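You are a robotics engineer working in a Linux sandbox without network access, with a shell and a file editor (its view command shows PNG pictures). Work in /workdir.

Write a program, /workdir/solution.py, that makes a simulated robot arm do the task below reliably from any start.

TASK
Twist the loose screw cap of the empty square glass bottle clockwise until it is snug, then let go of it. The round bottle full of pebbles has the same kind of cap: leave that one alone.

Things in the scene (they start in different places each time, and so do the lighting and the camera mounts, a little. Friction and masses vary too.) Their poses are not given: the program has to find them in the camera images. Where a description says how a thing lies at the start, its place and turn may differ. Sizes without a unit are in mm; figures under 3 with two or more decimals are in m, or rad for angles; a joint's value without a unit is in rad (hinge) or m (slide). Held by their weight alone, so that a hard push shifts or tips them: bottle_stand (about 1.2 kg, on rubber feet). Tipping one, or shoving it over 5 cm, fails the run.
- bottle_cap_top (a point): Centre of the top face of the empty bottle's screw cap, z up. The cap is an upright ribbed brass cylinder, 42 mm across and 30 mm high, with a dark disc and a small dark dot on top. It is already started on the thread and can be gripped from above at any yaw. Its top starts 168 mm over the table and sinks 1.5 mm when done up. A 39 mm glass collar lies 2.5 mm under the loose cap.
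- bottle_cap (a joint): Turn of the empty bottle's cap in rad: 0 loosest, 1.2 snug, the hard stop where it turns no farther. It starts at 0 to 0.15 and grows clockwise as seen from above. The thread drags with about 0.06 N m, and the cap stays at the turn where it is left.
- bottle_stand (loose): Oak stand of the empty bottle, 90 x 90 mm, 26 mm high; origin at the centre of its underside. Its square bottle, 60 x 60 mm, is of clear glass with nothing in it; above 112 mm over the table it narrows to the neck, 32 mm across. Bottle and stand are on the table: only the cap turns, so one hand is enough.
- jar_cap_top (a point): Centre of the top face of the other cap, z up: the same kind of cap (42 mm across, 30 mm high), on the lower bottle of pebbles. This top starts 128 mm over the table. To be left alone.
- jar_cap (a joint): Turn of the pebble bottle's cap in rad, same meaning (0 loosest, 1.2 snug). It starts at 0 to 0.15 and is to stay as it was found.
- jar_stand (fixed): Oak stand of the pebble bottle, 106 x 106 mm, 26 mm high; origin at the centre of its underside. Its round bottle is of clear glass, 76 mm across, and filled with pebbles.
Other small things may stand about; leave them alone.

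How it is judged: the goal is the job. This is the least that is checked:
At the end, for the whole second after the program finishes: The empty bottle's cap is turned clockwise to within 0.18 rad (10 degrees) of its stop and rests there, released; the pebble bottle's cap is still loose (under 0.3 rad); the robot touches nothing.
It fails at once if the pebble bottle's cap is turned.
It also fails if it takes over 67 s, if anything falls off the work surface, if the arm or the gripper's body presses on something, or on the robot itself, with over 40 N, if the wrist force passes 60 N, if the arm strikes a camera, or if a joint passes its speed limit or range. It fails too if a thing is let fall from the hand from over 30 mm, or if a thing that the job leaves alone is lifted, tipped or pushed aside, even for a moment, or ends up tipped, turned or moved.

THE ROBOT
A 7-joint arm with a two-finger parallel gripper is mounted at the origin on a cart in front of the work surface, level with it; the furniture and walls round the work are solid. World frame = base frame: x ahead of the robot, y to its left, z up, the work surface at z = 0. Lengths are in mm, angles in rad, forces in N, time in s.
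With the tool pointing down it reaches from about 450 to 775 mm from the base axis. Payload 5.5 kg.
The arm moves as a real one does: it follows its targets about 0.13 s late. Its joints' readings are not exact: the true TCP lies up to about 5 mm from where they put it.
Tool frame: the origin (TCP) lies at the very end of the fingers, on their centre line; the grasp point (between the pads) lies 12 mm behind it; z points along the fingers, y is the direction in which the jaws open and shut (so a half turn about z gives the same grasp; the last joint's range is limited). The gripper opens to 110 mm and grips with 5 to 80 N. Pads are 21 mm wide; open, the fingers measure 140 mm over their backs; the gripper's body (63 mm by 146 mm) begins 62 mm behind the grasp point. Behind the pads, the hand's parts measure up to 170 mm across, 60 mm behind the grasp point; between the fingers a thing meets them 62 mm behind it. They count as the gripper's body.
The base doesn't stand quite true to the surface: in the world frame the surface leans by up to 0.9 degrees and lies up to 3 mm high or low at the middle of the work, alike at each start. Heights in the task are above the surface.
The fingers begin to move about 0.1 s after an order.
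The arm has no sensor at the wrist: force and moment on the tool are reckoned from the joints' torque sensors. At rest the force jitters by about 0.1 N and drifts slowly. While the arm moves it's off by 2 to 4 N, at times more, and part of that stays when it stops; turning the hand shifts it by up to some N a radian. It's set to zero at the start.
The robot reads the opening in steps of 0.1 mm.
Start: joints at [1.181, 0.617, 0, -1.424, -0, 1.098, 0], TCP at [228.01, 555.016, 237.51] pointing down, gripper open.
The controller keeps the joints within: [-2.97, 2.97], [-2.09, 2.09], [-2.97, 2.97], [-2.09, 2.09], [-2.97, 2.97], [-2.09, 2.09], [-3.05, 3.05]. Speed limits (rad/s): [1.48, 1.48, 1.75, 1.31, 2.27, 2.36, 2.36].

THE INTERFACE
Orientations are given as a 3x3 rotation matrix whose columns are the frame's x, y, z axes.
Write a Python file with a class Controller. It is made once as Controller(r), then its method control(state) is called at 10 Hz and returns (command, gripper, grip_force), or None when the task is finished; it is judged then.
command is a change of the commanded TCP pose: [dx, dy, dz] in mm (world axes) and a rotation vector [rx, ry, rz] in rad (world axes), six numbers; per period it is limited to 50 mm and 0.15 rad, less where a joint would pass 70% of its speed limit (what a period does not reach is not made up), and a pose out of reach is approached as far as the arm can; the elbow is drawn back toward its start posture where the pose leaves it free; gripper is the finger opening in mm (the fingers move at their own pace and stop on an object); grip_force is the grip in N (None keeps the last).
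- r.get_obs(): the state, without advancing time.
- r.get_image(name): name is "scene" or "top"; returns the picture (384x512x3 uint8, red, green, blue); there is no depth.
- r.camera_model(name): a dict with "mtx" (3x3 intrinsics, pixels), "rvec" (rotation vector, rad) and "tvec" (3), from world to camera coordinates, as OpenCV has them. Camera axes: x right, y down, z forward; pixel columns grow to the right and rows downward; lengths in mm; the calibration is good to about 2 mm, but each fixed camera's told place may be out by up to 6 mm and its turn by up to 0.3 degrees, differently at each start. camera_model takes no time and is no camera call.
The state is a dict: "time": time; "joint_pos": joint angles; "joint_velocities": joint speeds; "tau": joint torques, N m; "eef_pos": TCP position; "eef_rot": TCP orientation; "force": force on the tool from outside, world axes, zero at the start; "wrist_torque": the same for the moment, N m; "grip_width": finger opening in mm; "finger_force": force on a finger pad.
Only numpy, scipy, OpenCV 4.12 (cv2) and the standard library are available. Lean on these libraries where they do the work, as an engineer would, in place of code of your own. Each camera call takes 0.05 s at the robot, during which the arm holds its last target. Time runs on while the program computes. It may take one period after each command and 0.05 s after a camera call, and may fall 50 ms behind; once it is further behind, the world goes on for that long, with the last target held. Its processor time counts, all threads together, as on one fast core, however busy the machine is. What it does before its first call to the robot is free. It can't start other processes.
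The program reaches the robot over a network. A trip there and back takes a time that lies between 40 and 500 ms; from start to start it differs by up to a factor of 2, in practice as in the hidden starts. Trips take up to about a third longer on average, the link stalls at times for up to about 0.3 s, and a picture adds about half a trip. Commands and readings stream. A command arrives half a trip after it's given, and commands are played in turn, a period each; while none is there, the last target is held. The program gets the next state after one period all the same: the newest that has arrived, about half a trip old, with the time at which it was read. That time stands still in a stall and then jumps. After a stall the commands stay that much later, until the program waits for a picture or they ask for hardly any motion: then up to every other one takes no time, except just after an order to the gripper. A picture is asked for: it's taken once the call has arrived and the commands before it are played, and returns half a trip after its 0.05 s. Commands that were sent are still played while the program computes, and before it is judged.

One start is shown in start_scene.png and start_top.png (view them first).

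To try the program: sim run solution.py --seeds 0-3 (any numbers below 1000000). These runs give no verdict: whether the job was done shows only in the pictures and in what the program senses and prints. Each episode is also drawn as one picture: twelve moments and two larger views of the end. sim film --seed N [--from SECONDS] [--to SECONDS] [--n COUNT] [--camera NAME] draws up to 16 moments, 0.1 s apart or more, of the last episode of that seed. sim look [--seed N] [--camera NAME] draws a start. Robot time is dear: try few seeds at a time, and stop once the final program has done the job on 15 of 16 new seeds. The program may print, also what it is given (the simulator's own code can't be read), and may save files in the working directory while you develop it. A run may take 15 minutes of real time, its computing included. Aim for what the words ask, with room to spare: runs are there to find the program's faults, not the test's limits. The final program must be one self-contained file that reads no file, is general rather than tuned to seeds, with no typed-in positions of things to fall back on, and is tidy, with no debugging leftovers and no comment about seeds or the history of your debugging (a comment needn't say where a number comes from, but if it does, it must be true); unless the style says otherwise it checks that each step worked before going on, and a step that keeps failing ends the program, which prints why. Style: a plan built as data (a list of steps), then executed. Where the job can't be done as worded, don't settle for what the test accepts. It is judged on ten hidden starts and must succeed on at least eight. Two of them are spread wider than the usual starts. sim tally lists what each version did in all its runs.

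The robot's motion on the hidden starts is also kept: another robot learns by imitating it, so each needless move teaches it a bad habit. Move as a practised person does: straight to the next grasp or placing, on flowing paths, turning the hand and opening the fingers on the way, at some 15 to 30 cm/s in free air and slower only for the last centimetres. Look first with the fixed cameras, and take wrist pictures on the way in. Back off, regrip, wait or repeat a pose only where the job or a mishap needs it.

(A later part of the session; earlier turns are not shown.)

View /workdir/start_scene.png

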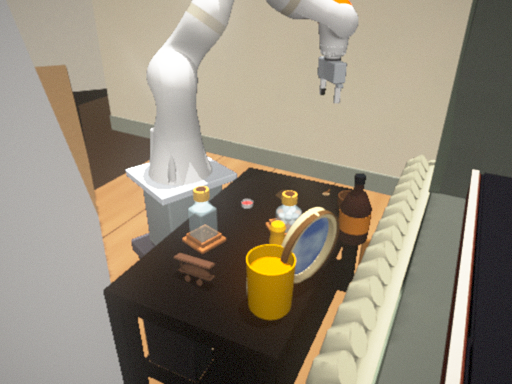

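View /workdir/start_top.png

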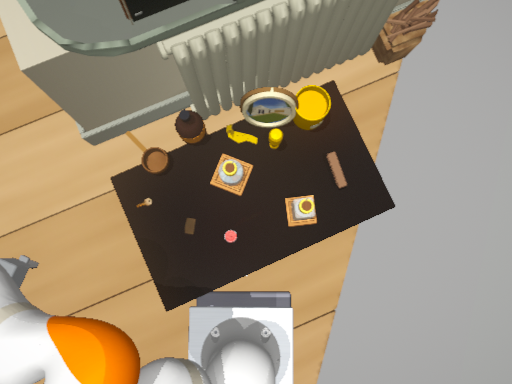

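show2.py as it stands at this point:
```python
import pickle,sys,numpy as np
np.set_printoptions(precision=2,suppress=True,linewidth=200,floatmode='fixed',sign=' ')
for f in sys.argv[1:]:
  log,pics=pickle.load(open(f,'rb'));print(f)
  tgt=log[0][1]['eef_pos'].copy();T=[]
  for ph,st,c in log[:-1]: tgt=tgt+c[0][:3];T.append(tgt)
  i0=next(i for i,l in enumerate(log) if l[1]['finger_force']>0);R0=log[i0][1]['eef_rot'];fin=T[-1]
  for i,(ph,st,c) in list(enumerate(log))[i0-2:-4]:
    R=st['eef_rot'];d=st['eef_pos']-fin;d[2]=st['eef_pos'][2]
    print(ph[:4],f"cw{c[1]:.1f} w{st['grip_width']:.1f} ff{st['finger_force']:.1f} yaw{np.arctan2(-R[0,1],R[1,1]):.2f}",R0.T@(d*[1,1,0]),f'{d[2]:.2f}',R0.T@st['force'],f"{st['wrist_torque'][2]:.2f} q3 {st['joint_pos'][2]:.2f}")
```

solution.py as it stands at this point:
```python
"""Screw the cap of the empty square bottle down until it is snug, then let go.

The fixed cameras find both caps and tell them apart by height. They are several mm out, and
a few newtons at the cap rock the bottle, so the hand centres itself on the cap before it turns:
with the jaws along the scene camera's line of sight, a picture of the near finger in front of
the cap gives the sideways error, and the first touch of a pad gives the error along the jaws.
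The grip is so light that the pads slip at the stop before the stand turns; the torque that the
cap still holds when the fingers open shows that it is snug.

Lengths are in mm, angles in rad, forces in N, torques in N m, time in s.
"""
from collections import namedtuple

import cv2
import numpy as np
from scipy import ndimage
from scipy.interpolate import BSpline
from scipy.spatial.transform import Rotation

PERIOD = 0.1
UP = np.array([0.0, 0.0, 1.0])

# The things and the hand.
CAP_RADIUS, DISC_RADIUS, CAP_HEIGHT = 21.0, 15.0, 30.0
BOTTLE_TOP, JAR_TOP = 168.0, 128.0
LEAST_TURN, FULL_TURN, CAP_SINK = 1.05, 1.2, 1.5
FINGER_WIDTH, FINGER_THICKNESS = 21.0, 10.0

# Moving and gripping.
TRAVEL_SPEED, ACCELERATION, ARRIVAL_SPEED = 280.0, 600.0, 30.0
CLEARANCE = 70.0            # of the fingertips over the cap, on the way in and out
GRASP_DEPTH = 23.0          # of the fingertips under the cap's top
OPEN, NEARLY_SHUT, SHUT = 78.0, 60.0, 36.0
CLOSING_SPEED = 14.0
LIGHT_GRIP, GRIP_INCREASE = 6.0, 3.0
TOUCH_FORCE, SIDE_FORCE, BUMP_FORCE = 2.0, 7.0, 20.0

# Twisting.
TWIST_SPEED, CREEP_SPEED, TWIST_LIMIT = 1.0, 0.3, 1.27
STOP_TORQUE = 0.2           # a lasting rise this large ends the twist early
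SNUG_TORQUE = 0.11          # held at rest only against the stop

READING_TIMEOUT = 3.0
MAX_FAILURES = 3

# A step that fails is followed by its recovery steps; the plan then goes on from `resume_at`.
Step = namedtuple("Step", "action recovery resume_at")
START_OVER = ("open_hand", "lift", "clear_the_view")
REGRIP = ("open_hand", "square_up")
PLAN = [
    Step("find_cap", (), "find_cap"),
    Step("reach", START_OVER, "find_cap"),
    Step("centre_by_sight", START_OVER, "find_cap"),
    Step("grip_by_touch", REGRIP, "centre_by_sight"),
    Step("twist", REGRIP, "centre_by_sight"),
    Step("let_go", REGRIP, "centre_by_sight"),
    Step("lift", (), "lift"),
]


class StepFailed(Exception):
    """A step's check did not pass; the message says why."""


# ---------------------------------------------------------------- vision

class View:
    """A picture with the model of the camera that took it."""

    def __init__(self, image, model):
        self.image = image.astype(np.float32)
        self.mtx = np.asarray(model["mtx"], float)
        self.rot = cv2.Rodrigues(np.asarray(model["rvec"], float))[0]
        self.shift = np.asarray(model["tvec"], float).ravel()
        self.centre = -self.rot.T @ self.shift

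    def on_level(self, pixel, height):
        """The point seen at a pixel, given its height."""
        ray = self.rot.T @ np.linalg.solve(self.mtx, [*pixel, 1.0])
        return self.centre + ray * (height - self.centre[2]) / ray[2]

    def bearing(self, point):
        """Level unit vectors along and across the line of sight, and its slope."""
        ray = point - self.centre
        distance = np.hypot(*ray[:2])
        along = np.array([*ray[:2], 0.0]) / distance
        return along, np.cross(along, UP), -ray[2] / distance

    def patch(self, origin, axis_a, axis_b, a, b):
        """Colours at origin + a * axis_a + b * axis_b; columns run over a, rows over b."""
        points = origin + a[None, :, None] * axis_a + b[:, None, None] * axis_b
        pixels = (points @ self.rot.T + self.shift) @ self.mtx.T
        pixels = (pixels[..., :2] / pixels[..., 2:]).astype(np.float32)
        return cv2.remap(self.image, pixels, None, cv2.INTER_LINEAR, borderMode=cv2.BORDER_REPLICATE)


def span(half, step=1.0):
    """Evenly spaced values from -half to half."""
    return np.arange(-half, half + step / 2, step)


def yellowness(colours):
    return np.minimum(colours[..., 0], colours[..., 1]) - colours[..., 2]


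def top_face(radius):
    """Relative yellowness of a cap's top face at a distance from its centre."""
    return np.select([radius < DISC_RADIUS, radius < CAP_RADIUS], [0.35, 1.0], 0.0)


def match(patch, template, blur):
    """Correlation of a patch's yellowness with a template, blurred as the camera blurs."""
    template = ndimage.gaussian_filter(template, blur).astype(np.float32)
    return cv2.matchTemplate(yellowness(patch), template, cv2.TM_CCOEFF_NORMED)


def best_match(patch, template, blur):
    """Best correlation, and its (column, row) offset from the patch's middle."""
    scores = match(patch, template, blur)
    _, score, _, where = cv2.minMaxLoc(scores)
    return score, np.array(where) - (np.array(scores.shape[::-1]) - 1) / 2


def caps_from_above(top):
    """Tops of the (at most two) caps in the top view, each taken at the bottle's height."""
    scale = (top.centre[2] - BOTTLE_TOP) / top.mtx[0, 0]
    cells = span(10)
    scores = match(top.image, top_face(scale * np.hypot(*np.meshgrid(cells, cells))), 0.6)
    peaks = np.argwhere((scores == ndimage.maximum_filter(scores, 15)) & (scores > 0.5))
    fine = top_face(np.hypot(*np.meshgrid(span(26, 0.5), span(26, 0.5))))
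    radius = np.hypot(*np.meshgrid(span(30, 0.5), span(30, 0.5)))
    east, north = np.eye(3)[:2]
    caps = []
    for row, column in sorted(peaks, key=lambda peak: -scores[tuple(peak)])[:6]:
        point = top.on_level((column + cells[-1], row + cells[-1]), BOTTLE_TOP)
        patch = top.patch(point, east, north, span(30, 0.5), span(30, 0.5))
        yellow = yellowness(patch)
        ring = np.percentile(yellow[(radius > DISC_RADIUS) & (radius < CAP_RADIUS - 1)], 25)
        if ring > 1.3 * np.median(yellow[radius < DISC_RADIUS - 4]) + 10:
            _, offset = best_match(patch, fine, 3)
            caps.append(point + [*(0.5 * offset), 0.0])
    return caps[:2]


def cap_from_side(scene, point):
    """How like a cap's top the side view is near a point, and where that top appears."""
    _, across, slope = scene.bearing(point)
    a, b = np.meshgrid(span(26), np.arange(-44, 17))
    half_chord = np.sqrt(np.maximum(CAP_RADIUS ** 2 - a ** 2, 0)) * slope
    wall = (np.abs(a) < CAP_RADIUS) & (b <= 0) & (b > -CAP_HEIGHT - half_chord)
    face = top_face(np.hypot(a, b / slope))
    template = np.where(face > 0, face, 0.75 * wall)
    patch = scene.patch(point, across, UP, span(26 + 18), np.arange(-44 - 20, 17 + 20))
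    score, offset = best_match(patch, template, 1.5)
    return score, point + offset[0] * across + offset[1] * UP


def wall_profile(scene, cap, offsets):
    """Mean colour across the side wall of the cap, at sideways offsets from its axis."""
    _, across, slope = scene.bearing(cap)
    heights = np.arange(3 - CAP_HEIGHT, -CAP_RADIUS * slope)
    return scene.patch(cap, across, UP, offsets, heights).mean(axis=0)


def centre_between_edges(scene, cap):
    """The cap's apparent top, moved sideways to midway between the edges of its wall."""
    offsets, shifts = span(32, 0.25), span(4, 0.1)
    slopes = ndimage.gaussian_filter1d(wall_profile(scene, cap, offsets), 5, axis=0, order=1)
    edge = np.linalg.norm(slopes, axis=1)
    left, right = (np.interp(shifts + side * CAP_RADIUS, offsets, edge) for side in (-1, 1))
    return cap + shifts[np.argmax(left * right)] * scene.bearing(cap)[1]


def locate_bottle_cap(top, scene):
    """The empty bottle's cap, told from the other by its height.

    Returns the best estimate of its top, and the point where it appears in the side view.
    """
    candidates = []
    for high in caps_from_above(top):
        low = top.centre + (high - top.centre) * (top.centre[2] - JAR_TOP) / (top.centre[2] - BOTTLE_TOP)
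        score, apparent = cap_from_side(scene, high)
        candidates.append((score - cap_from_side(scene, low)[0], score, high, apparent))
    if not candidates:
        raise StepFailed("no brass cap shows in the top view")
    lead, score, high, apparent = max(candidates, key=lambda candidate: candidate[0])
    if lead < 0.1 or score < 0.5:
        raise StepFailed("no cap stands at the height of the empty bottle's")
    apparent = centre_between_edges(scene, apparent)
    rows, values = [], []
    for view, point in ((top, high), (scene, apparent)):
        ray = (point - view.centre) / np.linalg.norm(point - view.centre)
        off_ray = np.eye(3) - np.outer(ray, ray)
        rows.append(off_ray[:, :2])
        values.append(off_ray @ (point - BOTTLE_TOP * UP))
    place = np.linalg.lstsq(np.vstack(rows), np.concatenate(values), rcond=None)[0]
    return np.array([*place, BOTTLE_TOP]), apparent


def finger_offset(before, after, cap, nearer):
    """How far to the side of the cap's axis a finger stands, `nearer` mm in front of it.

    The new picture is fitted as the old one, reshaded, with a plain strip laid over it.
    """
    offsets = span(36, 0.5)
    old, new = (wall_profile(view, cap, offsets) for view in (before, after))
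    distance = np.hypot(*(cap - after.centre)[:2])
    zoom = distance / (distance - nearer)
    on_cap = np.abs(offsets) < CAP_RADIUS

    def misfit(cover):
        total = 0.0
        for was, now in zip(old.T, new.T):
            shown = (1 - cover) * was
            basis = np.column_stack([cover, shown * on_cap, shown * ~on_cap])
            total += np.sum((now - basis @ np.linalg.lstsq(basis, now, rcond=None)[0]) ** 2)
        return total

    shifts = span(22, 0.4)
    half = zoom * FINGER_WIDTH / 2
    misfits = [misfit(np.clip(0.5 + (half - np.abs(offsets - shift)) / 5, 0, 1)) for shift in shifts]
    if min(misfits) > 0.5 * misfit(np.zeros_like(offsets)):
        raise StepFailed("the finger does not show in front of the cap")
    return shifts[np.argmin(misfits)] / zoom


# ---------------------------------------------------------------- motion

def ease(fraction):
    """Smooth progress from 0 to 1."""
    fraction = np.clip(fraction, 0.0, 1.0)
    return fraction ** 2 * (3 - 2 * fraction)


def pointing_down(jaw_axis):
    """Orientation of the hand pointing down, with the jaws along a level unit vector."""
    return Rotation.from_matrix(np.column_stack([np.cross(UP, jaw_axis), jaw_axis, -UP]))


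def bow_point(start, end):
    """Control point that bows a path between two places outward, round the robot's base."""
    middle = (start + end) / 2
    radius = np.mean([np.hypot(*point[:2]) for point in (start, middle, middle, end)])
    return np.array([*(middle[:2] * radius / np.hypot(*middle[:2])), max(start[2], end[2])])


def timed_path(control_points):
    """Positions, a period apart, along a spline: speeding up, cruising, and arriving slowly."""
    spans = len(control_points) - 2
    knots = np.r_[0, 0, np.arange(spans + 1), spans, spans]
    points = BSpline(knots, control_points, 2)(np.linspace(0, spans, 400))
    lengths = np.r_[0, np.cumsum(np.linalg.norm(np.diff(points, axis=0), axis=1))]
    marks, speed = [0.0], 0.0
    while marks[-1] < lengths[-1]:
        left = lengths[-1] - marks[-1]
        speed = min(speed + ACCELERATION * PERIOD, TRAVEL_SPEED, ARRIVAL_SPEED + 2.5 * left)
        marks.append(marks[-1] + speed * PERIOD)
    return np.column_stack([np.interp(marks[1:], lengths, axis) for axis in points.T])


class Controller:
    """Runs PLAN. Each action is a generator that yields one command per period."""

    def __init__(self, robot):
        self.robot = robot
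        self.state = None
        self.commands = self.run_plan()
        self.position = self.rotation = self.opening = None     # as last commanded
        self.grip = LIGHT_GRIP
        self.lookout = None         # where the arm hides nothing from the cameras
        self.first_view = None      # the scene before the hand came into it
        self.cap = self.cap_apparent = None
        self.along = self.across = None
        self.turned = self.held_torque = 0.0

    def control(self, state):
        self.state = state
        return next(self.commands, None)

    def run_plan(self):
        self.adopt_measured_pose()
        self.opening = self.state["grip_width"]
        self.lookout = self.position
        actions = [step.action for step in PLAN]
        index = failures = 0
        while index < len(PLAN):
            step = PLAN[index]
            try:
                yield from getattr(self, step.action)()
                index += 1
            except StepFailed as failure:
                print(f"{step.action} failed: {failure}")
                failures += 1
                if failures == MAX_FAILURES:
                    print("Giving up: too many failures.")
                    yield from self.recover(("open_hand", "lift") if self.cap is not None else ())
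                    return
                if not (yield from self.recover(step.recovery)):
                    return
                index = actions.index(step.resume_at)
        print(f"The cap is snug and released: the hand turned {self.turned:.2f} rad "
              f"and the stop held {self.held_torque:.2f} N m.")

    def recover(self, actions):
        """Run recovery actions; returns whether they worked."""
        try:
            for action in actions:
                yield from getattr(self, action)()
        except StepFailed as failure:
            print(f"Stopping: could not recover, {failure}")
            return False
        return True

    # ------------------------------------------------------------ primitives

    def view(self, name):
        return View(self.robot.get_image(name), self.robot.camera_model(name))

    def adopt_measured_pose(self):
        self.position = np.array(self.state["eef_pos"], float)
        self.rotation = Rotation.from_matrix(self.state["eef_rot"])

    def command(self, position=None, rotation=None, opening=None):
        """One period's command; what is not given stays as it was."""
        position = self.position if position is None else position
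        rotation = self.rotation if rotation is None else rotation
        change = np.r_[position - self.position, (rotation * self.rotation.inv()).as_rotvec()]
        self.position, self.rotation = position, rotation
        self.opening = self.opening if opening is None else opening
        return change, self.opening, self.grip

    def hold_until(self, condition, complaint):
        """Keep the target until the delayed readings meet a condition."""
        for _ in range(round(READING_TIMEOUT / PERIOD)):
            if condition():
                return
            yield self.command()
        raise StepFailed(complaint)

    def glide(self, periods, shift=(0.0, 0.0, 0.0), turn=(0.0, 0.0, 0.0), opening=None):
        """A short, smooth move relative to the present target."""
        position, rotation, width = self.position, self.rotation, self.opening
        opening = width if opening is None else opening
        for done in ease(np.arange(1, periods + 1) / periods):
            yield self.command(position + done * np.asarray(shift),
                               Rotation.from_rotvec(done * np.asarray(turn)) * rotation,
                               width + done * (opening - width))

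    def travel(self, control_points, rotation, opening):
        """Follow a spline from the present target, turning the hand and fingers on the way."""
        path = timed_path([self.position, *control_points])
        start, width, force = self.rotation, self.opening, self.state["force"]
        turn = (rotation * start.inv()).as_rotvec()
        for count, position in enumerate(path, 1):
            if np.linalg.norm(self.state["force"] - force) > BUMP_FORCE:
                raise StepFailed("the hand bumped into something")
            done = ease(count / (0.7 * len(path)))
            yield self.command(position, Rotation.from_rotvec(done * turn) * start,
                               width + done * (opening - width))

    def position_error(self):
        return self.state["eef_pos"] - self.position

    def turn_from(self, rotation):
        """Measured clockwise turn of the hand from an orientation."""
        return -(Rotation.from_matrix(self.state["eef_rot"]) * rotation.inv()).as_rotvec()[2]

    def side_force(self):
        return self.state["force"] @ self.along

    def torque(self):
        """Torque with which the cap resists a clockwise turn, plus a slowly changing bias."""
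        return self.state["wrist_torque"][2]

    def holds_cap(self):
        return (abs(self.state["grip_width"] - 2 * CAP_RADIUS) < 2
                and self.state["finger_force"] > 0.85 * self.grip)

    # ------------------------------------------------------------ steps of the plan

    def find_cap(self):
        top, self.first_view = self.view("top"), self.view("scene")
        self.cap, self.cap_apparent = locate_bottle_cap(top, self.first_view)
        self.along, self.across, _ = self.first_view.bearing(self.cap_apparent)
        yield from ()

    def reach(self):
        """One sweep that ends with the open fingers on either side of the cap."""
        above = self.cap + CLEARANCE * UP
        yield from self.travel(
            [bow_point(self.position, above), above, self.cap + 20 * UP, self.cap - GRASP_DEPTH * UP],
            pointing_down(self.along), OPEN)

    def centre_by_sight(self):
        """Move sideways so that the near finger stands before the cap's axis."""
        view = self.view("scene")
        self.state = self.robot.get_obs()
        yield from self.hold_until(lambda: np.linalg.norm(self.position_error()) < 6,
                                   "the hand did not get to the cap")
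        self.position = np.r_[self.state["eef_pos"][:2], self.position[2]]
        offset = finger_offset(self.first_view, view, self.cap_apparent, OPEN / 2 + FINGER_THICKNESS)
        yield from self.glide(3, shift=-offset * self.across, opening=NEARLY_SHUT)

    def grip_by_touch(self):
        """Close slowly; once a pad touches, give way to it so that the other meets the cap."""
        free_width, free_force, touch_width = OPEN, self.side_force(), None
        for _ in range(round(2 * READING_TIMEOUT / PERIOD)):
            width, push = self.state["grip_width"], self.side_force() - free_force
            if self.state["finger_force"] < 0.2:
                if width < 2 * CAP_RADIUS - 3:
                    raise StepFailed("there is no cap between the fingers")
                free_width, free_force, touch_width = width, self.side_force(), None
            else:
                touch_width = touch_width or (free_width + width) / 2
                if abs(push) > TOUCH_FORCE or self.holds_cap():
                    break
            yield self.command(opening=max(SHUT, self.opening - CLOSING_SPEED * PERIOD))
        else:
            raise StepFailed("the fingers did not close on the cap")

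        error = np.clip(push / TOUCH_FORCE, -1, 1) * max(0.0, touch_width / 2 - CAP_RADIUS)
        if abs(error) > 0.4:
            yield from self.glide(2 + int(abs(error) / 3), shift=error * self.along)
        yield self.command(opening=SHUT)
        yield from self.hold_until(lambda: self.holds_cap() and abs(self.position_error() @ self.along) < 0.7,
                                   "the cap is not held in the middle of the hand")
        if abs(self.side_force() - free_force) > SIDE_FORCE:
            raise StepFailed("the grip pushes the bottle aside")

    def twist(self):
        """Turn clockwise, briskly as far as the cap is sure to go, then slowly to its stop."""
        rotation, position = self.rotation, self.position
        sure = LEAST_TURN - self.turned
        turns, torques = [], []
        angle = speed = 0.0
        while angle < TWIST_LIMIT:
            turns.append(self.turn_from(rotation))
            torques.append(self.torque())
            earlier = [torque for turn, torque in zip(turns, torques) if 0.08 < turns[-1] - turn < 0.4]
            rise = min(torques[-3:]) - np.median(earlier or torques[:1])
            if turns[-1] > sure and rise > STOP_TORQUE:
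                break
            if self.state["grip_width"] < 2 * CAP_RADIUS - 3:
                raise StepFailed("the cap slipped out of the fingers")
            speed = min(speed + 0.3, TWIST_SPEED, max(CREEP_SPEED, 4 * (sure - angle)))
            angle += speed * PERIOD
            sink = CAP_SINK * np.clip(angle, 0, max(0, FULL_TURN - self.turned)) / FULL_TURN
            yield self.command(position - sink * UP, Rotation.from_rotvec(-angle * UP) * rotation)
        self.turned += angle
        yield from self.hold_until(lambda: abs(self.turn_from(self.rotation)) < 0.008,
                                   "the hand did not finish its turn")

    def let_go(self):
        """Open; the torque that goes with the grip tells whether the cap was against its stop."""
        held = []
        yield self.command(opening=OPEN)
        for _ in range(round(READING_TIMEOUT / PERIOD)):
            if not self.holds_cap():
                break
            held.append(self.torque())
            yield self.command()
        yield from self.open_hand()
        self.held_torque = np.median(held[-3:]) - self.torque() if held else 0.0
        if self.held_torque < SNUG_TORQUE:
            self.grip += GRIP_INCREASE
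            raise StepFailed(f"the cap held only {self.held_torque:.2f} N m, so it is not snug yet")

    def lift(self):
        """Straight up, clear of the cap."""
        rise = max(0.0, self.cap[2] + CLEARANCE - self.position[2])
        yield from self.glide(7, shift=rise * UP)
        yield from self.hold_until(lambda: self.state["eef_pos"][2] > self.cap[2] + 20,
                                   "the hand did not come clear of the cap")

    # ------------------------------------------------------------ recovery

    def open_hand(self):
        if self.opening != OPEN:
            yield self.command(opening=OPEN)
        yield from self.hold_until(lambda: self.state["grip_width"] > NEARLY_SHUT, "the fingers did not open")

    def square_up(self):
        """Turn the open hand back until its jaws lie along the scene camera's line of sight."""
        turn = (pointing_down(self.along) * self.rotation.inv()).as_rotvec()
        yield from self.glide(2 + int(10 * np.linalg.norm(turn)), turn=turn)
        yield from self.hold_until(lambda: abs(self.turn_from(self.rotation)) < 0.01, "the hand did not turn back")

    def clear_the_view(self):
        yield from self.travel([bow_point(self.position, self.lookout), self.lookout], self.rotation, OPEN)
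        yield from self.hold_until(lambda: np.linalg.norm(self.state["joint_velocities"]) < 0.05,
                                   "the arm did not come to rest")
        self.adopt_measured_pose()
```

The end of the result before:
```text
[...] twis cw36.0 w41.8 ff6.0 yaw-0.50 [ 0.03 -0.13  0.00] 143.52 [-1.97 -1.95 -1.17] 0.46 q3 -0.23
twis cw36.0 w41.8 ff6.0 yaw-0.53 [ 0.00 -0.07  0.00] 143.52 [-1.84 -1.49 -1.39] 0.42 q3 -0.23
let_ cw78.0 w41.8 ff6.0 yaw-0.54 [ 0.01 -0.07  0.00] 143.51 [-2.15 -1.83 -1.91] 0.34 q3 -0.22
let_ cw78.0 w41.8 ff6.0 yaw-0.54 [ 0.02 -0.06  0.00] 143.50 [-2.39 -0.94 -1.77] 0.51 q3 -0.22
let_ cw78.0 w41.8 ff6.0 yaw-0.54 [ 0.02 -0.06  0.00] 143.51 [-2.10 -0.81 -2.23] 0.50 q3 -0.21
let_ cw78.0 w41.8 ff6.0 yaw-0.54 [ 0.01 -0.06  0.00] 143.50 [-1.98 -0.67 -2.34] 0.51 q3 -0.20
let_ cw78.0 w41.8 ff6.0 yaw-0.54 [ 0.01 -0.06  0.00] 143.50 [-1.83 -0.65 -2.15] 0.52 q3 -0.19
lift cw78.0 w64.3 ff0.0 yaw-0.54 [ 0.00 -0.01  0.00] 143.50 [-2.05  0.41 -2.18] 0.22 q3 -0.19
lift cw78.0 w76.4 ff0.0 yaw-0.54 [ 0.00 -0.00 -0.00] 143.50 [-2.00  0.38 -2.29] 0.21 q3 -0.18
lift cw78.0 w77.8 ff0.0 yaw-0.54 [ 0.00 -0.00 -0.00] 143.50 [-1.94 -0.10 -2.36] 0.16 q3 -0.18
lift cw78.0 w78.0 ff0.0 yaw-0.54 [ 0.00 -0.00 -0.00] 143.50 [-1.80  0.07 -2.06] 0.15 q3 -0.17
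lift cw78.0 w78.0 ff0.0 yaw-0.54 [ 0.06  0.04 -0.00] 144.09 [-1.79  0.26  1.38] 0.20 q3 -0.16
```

```bash
cd /workdir; python3 - <<'E'
s=open('solution.py').read()
def rep(a,b):
    global s
    assert s.count(a)==1,a
    s=s.replace(a,b)
rep("CLOSING_SPEED = 14.0","CLOSING_SPEED = 10.0")
rep("6.0, 3.0","5.0, 3.0")
rep("STOP_TORQUE = 0.2 ","YIELD_GAIN = 2.2            # of the arm's deflection, by which the hand gives way\nSTOP_TORQUE = 0.2 ")
a=s.index('    def twist(self):');b=s.index('    def let_go(self):')
s=s[:a]+'''    def twist(self):
        """Turn clockwise, briskly as far as the cap is sure to go, then slowly past its stop."""
        rotation, height = self.rotation, self.position[2]
        sure = LEAST_TURN - self.turned
        angles, targets = [0.0], [self.position]    # as commanded
        turns, torques = [], []                     # as measured
        speed = 0.0
        while angles[-1] < TWIST_LIMIT:
            turns.append(self.turn_from(rotation))
            torques.append(self.torque())
            if turns[-1] > sure and torque_rise(turns, torques) > STOP_TORQUE:
                break
            if self.state["grip_width"] < 2 * CAP_RADIUS - 3:
                raise StepFailed("the cap slipped out of the fingers")
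            speed = min(speed + 0.3, TWIST_SPEED, max(CREEP_SPEED, 4 * (sure - angles[-1])))
            angle = angles[-1] + speed * PERIOD
            sink = CAP_SINK * np.clip(FULL_TURN - self.turned, 0, angle) / FULL_TURN
            place = self.yielding_place(turns[-1], angles, targets)
            yield self.command(np.r_[place, height - sink], Rotation.from_rotvec(-angle * UP) * rotation)
            angles.append(angle)
            targets.append(self.position)
        self.turned += angles[-1]
        yield from self.hold_until(lambda: abs(self.turn_from(self.rotation)) < 0.008,
                                   "the hand did not finish its turn")

'''+s[b:]
rep('''    # ------------------------------------------------------------ steps of the plan
''','''    def yielding_place(self, turn, angles, targets):
        """Level target that gives way to the cap's side load, which deflects the arm.

        The readings are late; the measured turn tells which earlier target they belong to.
        """
        if turn < 0.01:
            return self.position[:2]
        target = np.array([np.interp(turn, angles, axis) for axis in np.transpose(targets)[:2]])
        wanted = target + YIELD_GAIN * (self.state["eef_pos"][:2] - target)
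        return self.position[:2] + np.clip(0.7 * (wanted - self.position[:2]), -0.4, 0.4)

    # ------------------------------------------------------------ steps of the plan
''')
rep('''class Controller:''','''def torque_rise(turns, torques):
    """How far all the latest torques lie above those from a little earlier in the turn."""
    earlier = [torque for turn, torque in zip(turns, torques) if 0.08 < turns[-1] - turn < 0.4]
    return min(torques[-3:]) - np.median(earlier or torques[:1])


class Controller:''')
open('solution.py','w').write(s)
E
rm log_*; cat solution.py dev_tail.py > dev.py; sim run dev.py --seeds 4,8,9,11 | grep -v drawn; python3 v3.py log_*; python3 show2.py log_374* log_439*
```

```text
seed 4: ran (14.83 s)
  peaks (forces smoothed over 0.04 s; joint_speed as a share of its limit): {'wrist_N': 7.06, 'joint_speed': 0.38}
  printed:
    The cap is snug and released: the hand turned 1.29 rad and the stop held 0.30 N m.
    end 9.6583
    log_490_116.pkl
seed 8: ran (13.76 s)
  peaks (forces smoothed over 0.04 s; joint_speed as a share of its limit): {'wrist_N': 7.51, 'joint_speed': 0.38}
  printed:
    The cap is snug and released: the hand turned 1.29 rad and the stop held 0.17 N m.
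    end 9.0583
    log_479_185.pkl
seed 9: ran (15.5 s)
  peaks (forces smoothed over 0.04 s; joint_speed as a share of its limit): {'wrist_N': 9.1, 'joint_speed': 0.41}
  printed:
    The cap is snug and released: the hand turned 1.29 rad and the stop held 0.22 N m.
    end 9.7083
    log_439_-157.pkl
seed 11: ran (14.32 s)
  peaks (forces smoothed over 0.04 s; joint_speed as a share of its limit): {'wrist_N': 10.12, 'joint_speed': 0.4}
  printed:
    The cap is snug and released: the hand turned 1.29 rad and the stop held 0.21 N m.
    end 9.2083
    log_374_203.pkl
4 run
log_374_203.pkl dot 1.12 stand turn 0.02 shift 0.5  jar dot 0.00
log_439_-157.pkl dot 1.06 stand turn 0.00 shift 0.0  jar dot 0.00
log_479_185.pkl dot 1.13 stand turn -0.00 shift 0.5  jar dot 0.00
log_490_116.pkl dot 1.12 stand turn -0.00 shift 0.7  jar dot 0.00
log_374_203.pkl
grip cw49.0 w53.9 ff0.0 yaw0.78 [ 1.05  3.46 -0.00] 145.00 [ 0.88 -0.77 -1.51] 0.03 q3 -0.14
grip cw48.0 w53.1 ff0.0 yaw0.78 [ 1.05  3.46 -0.00] 145.00 [ 0.78 -0.80 -1.46] 0.03 q3 -0.14
grip cw47.0 w51.8 ff0.2 yaw0.78 [ 1.05  3.46 -0.00] 145.00 [ 0.72 -1.03 -1.48] 0.03 q3 -0.14
grip cw47.0 w51.0 ff1.7 yaw0.78 [ 1.03  3.34 -0.00] 145.03 [ 1.35 -4.31 -2.48] 0.02 q3 -0.14
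grip cw47.0 w50.2 ff2.3 yaw0.78 [ 0.98  3.21 -0.00] 145.06 [ 0.82 -6.37 -3.29] 0.06 q3 -0.14
grip cw47.0 w49.0 ff3.6 yaw0.78 [ 0.94  3.11 -0.00] 145.11 [ 0.74 -8.08 -5.55] 0.02 q3 -0.14
grip cw36.0 w48.3 ff3.5 yaw0.78 [ 0.89  3.05 -0.00] 145.15 [ 0.56 -8.14 -7.09] 0.03 q3 -0.14
grip cw36.0 w47.2 ff3.4 yaw0.78 [ 0.86  2.68 -0.00] 145.18 [ 1.13 -7.11 -6.40] -0.02 q3 -0.14
grip cw36.0 w47.1 ff1.3 yaw0.78 [ 0.88  1.69 -0.00] 145.11 [ 0.21 -2.07 -0.65] -0.01 q3 -0.14
grip cw36.0 w47.1 ff0.0 yaw0.78 [ 1.02  0.45 -0.00] 145.02 [ 1.70 -0.55 -1.14] 0.01 q3 -0.14
grip cw36.0 w46.5 ff0.0 yaw0.78 [ 1.05 -1.25 -0.00] 145.00 [ 0.59  0.97 -0.81] -0.08 q3 -0.14
twis cw36.0 w41.9 ff5.0 yaw0.78 [ 1.06 -1.51 -0.00] 145.02 [ 1.51  4.41 -2.97] -0.07 q3 -0.14
twis cw36.0 w41.9 ff5.0 yaw0.78 [ 1.04 -1.57 -0.00] 145.02 [ 1.55  4.69 -2.68] -0.06 q3 -0.13
twis cw36.0 w41.9 ff5.0 yaw0.78 [ 1.04 -1.58 -0.00] 145.02 [ 1.59  4.47 -2.70] -0.07 q3 -0.13
twis cw36.0 w41.9 ff5.0 yaw0.78 [ 1.04 -1.58 -0.00] 145.02 [ 1.38  4.40 -2.59] -0.07 q3 -0.13
twis cw36.0 w41.9 ff5.0 yaw0.77 [ 1.04 -1.57 -0.00] 145.02 [ 1.73  3.70 -2.44] 0.07 q3 -0.13
twis cw36.0 w41.9 ff5.0 yaw0.75 [ 1.06 -1.56 -0.00] 144.98 [ 0.24  3.93 -5.10] 0.10 q3 -0.13
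twis cw36.0 w41.9 ff5.0 yaw0.68 [ 1.07 -1.53 -0.00] 144.90 [ 0.23  6.62 -5.02] -0.00 q3 -0.14
twis cw36.0 w41.9 ff5.0 yaw0.61 [ 1.06 -1.51 -0.00] 144.81 [ 3.06  7.62 -4.93] -0.04 q3 -0.16
twis cw36.0 w41.9 ff5.0 yaw0.53 [ 1.04 -1.47 -0.00] 144.72 [-0.66  8.93 -6.12] -0.07 q3 -0.18
twis cw36.0 w41.9 ff5.0 yaw0.41 [ 0.98 -1.38 -0.00] 144.58 [ 0.74  7.61 -5.52] 0.03 q3 -0.21
twis cw36.0 w41.9 ff5.0 yaw0.32 [ 0.94 -1.18 -0.00] 144.46 [-0.45  6.72 -7.47] 0.06 q3 -0.23
twis cw36.0 w41.9 ff5.0 yaw0.22 [ 0.91 -1.04 -0.00] 144.34 [-0.81  7.89 -5.61] -0.03 q3 -0.25
twis cw36.0 w41.9 ff5.0 yaw0.12 [ 0.85 -0.97 -0.00] 144.22 [-1.07  7.63 -6.00] -0.00 q3 -0.26
twis cw36.0 w41.9 ff5.0 yaw0.01 [ 0.78 -0.86 -0.00] 144.09 [-0.53  6.96 -4.40] 0.04 q3 -0.29
twis cw36.0 w41.9 ff5.0 yaw-0.08 [ 0.69 -0.73 -0.00] 143.99 [-3.58  8.65 -3.90] -0.13 q3 -0.31
twis cw36.0 w41.9 ff5.0 yaw-0.15 [ 0.62 -0.63 -0.00] 143.91 [-2.55  6.46 -6.03] -0.02 q3 -0.32
twis cw36.0 w41.9 ff5.0 yaw-0.20 [ 0.56 -0.54 -0.00] 143.86 [-0.10  7.03 -7.17] 0.03 q3 -0.33
twis cw36.0 w41.9 ff5.0 yaw-0.23 [ 0.49 -0.46 -0.00] 143.82 [-0.66  6.26 -4.44] 0.03 q3 -0.33
twis cw36.0 w41.9 ff5.0 yaw-0.26 [ 0.40 -0.37 -0.00] 143.77 [-0.63  6.91 -4.39] 0.01 q3 -0.33
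twis cw36.0 w41.9 ff5.0 yaw-0.29 [ 0.33 -0.28 -0.00] 143.73 [-1.55  6.01 -5.85] -0.00 q3 -0.33
twis cw36.0 w41.8 ff5.0 yaw-0.32 [ 0.25 -0.20 -0.00] 143.69 [ 0.45  4.24 -5.94] 0.11 q3 -0.34
twis cw36.0 w41.8 ff5.0 yaw-0.36 [ 0.19 -0.14 -0.00] 143.62 [ 0.13  3.48 -1.63] 0.22 q3 -0.34
twis cw36.0 w41.8 ff5.0 yaw-0.38 [ 0.15 -0.12 -0.00] 143.58 [ 0.38  2.43 -1.70] 0.25 q3 -0.34
twis cw36.0 w41.8 ff5.0 yaw-0.41 [ 0.10 -0.08 -0.00] 143.54 [-0.77  4.34 -2.11] 0.15 q3 -0.34
twis cw36.0 w41.8 ff5.0 yaw-0.44 [ 0.02  0.00 -0.00] 143.51 [-0.44  0.51  0.82] 0.26 q3 -0.34
twis cw36.0 w41.8 ff5.0 yaw-0.47 [-0.01  0.06  0.00] 143.51 [-0.55  2.67 -1.51] 0.18 q3 -0.34
twis cw36.0 w41.8 ff5.0 yaw-0.50 [-0.04  0.10  0.00] 143.51 [ 0.70  3.44 -0.82] 0.20 q3 -0.34
let_ cw78.0 w41.8 ff5.0 yaw-0.50 [-0.03  0.03  0.00] 143.51 [-1.10  2.57 -1.63] 0.14 q3 -0.34
let_ cw78.0 w41.8 ff5.0 yaw-0.51 [-0.04  0.07  0.00] 143.51 [-0.48  1.34 -1.83] 0.20 q3 -0.34
let_ cw78.0 w41.8 ff5.0 yaw-0.51 [-0.04  0.07  0.00] 143.51 [-0.19  1.10 -2.06] 0.24 q3 -0.34
let_ cw78.0 w41.8 ff5.0 yaw-0.51 [-0.04  0.07  0.00] 143.51 [-0.08  1.02 -1.98] 0.24 q3 -0.34
lift cw78.0 w69.9 ff0.0 yaw-0.51 [-0.01  0.00  0.00] 143.51 [ 0.68  0.10 -1.28] 0.03 q3 -0.34
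lift cw78.0 w76.9 ff0.0 yaw-0.51 [-0.00  0.00  0.00] 143.50 [ 0.65  0.33 -1.19] 0.02 q3 -0.34
lift cw78.0 w77.9 ff0.0 yaw-0.51 [-0.01 -0.00  0.00] 143.50 [ 0.61  0.27 -1.14] 0.01 q3 -0.34
lift cw78.0 w78.0 ff0.0 yaw-0.51 [ 0.05  0.04 -0.00] 144.76 [ 0.33  0.41 -0.30] 0.00 q3 -0.34
log_439_-157.pkl
grip cw50.0 w53.1 ff0.0 yaw1.01 [-0.28 -3.87 -0.00] 145.00 [ 1.69 -0.41 -0.17] -0.13 q3 -0.22
grip cw49.0 w52.2 ff0.0 yaw1.01 [-0.29 -3.86 -0.00] 144.99 [ 1.64 -0.53 -0.25] -0.14 q3 -0.22
grip cw48.0 w51.2 ff0.5 yaw1.01 [-0.28 -3.82 -0.00] 144.98 [ 2.06  0.45 -0.16] -0.18 q3 -0.21
grip cw48.0 w50.2 ff1.8 yaw1.01 [-0.28 -3.60 -0.00] 144.95 [ 1.20  4.43 -2.64] -0.02 q3 -0.21
grip cw48.0 w49.2 ff2.6 yaw1.01 [-0.28 -3.49 -0.00] 144.96 [ 0.88  4.91 -4.69] -0.10 q3 -0.20
grip cw48.0 w48.3 ff3.1 yaw1.01 [-0.27 -3.33 -0.00] 144.98 [ 1.86  5.56 -6.47] -0.11 q3 -0.20
grip cw36.0 w48.1 ff1.2 yaw1.01 [-0.29 -2.41 -0.00] 144.96 [ 1.11  2.69  1.86] -0.06 q3 -0.20
grip cw36.0 w48.0 ff0.0 yaw1.01 [-0.28 -0.95 -0.00] 144.99 [-0.70  0.55  1.11] 0.07 q3 -0.19
grip cw36.0 w48.0 ff0.0 yaw1.01 [-0.28  0.24  0.00] 144.99 [ 0.38  0.45  0.42] -0.03 q3 -0.19
twis cw36.0 w41.9 ff5.0 yaw1.01 [-0.29  0.86  0.00] 144.99 [ 0.50 -0.46  1.52] -0.06 q3 -0.19
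twis cw36.0 w41.9 ff5.0 yaw1.01 [-0.29  0.90  0.00] 145.01 [ 1.04 -1.31  2.37] -0.12 q3 -0.18
twis cw36.0 w41.9 ff5.0 yaw1.00 [-0.29  0.91  0.00] 145.01 [ 1.26 -1.56  2.27] -0.09 q3 -0.18
twis cw36.0 w41.9 ff5.0 yaw0.98 [-0.28  0.92  0.00] 144.98 [-0.94 -1.89  1.50] 0.05 q3 -0.18
twis cw36.0 w41.9 ff5.0 yaw0.93 [-0.28  0.92  0.00] 144.91 [ 1.17 -1.31  1.96] -0.04 q3 -0.19
twis cw36.0 w41.9 ff5.0 yaw0.85 [-0.27  0.89  0.00] 144.81 [ 2.66  0.04  3.45] -0.06 q3 -0.21
twis cw36.0 w41.9 ff5.0 yaw0.75 [-0.28  0.81  0.00] 144.69 [ 2.51  0.34 -0.41] -0.07 q3 -0.23
twis cw36.0 w41.9 ff5.0 yaw0.66 [-0.28  0.74  0.00] 144.57 [ 2.24 -1.61 -0.49] -0.12 q3 -0.25
twis cw36.0 w41.9 ff5.0 yaw0.56 [-0.27  0.68  0.00] 144.44 [ 4.73  1.30  0.83] -0.21 q3 -0.26
twis cw36.0 w41.9 ff5.0 yaw0.46 [-0.24  0.63  0.00] 144.32 [ 4.84  0.52  1.69] -0.26 q3 -0.28
twis cw36.0 w41.9 ff5.0 yaw0.36 [-0.21  0.58  0.00] 144.20 [ 5.29  0.84  1.53] -0.28 q3 -0.30
twis cw36.0 w41.9 ff5.0 yaw0.26 [-0.18  0.53  0.00] 144.07 [ 3.95 -0.53 -0.48] -0.16 q3 -0.32
twis cw36.0 w41.9 ff5.0 yaw0.16 [-0.14  0.48  0.00] 143.96 [ 3.15  1.56 -0.70] -0.05 q3 -0.35
twis cw36.0 w41.8 ff5.0 yaw0.09 [-0.10  0.43  0.00] 143.88 [ 4.92  0.87 -2.44] -0.22 q3 -0.36
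twis cw36.0 w41.8 ff5.0 yaw0.04 [-0.06  0.39  0.00] 143.81 [ 5.60  1.22 -1.30] -0.31 q3 -0.37
twis cw36.0 w41.8 ff5.0 yaw0.00 [-0.02  0.36  0.00] 143.78 [ 3.15  1.17 -2.78] -0.09 q3 -0.37
twis cw36.0 w41.8 ff5.0 yaw-0.03 [-0.02  0.34  0.00] 143.73 [ 4.62  3.11 -0.39] -0.24 q3 -0.37
twis cw36.0 w41.8 ff5.0 yaw-0.06 [ 0.05  0.31  0.00] 143.69 [ 4.76  2.08 -0.81] -0.27 q3 -0.37
twis cw36.0 w41.8 ff5.0 yaw-0.09 [ 0.07  0.30  0.00] 143.66 [ 6.27  1.78 -0.07] -0.41 q3 -0.38
twis cw36.0 w41.8 ff5.0 yaw-0.12 [ 0.08  0.29  0.00] 143.62 [ 5.74  2.32 -1.41] -0.36 q3 -0.38
twis cw36.0 w41.8 ff5.0 yaw-0.15 [ 0.06  0.19  0.00] 143.61 [ 3.73  2.73 -1.25] -0.24 q3 -0.39
twis cw36.0 w41.8 ff5.0 yaw-0.18 [ 0.04  0.17  0.00] 143.55 [ 5.15  1.07  2.83] -0.27 q3 -0.39
twis cw36.0 w41.8 ff5.0 yaw-0.21 [ 0.08  0.18  0.00] 143.52 [ 3.68  0.92  2.24] -0.17 q3 -0.38
twis cw36.0 w41.8 ff5.0 yaw-0.24 [ 0.06  0.07  0.00] 143.51 [ 3.73  1.56  1.66] -0.19 q3 -0.38
twis cw36.0 w41.8 ff5.0 yaw-0.27 [ 0.03 -0.04 -0.00] 143.51 [ 2.23  1.46  0.68] -0.08 q3 -0.37
let_ cw78.0 w41.8 ff5.0 yaw-0.28 [ 0.01 -0.08 -0.00] 143.51 [ 2.23  1.06  1.02] -0.01 q3 -0.36
let_ cw78.0 w41.8 ff5.0 yaw-0.28 [ 0.01 -0.08 -0.00] 143.51 [ 2.17  0.60  1.21] 0.01 q3 -0.35
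let_ cw78.0 w41.8 ff5.0 yaw-0.28 [ 0.02 -0.07 -0.00] 143.51 [ 1.94  0.59  1.54] 0.03 q3 -0.35
lift cw78.0 w61.7 ff0.0 yaw-0.28 [ 0.01 -0.01 -0.00] 143.49 [ 1.59  1.37  1.88] -0.20 q3 -0.35
lift cw78.0 w76.4 ff0.0 yaw-0.28 [-0.00 -0.00 -0.00] 143.49 [ 1.86  1.38  1.44] -0.22 q3 -0.34
lift cw78.0 w77.8 ff0.0 yaw-0.28 [-0.00  0.07  0.00] 143.92 [ 2.75  1.14  1.43] -0.29 q3 -0.33
lift cw78.0 w78.0 ff0.0 yaw-0.28 [-0.01  0.12  0.00] 148.59 [ 1.54  2.97  5.18] -0.26 q3 -0.32
```

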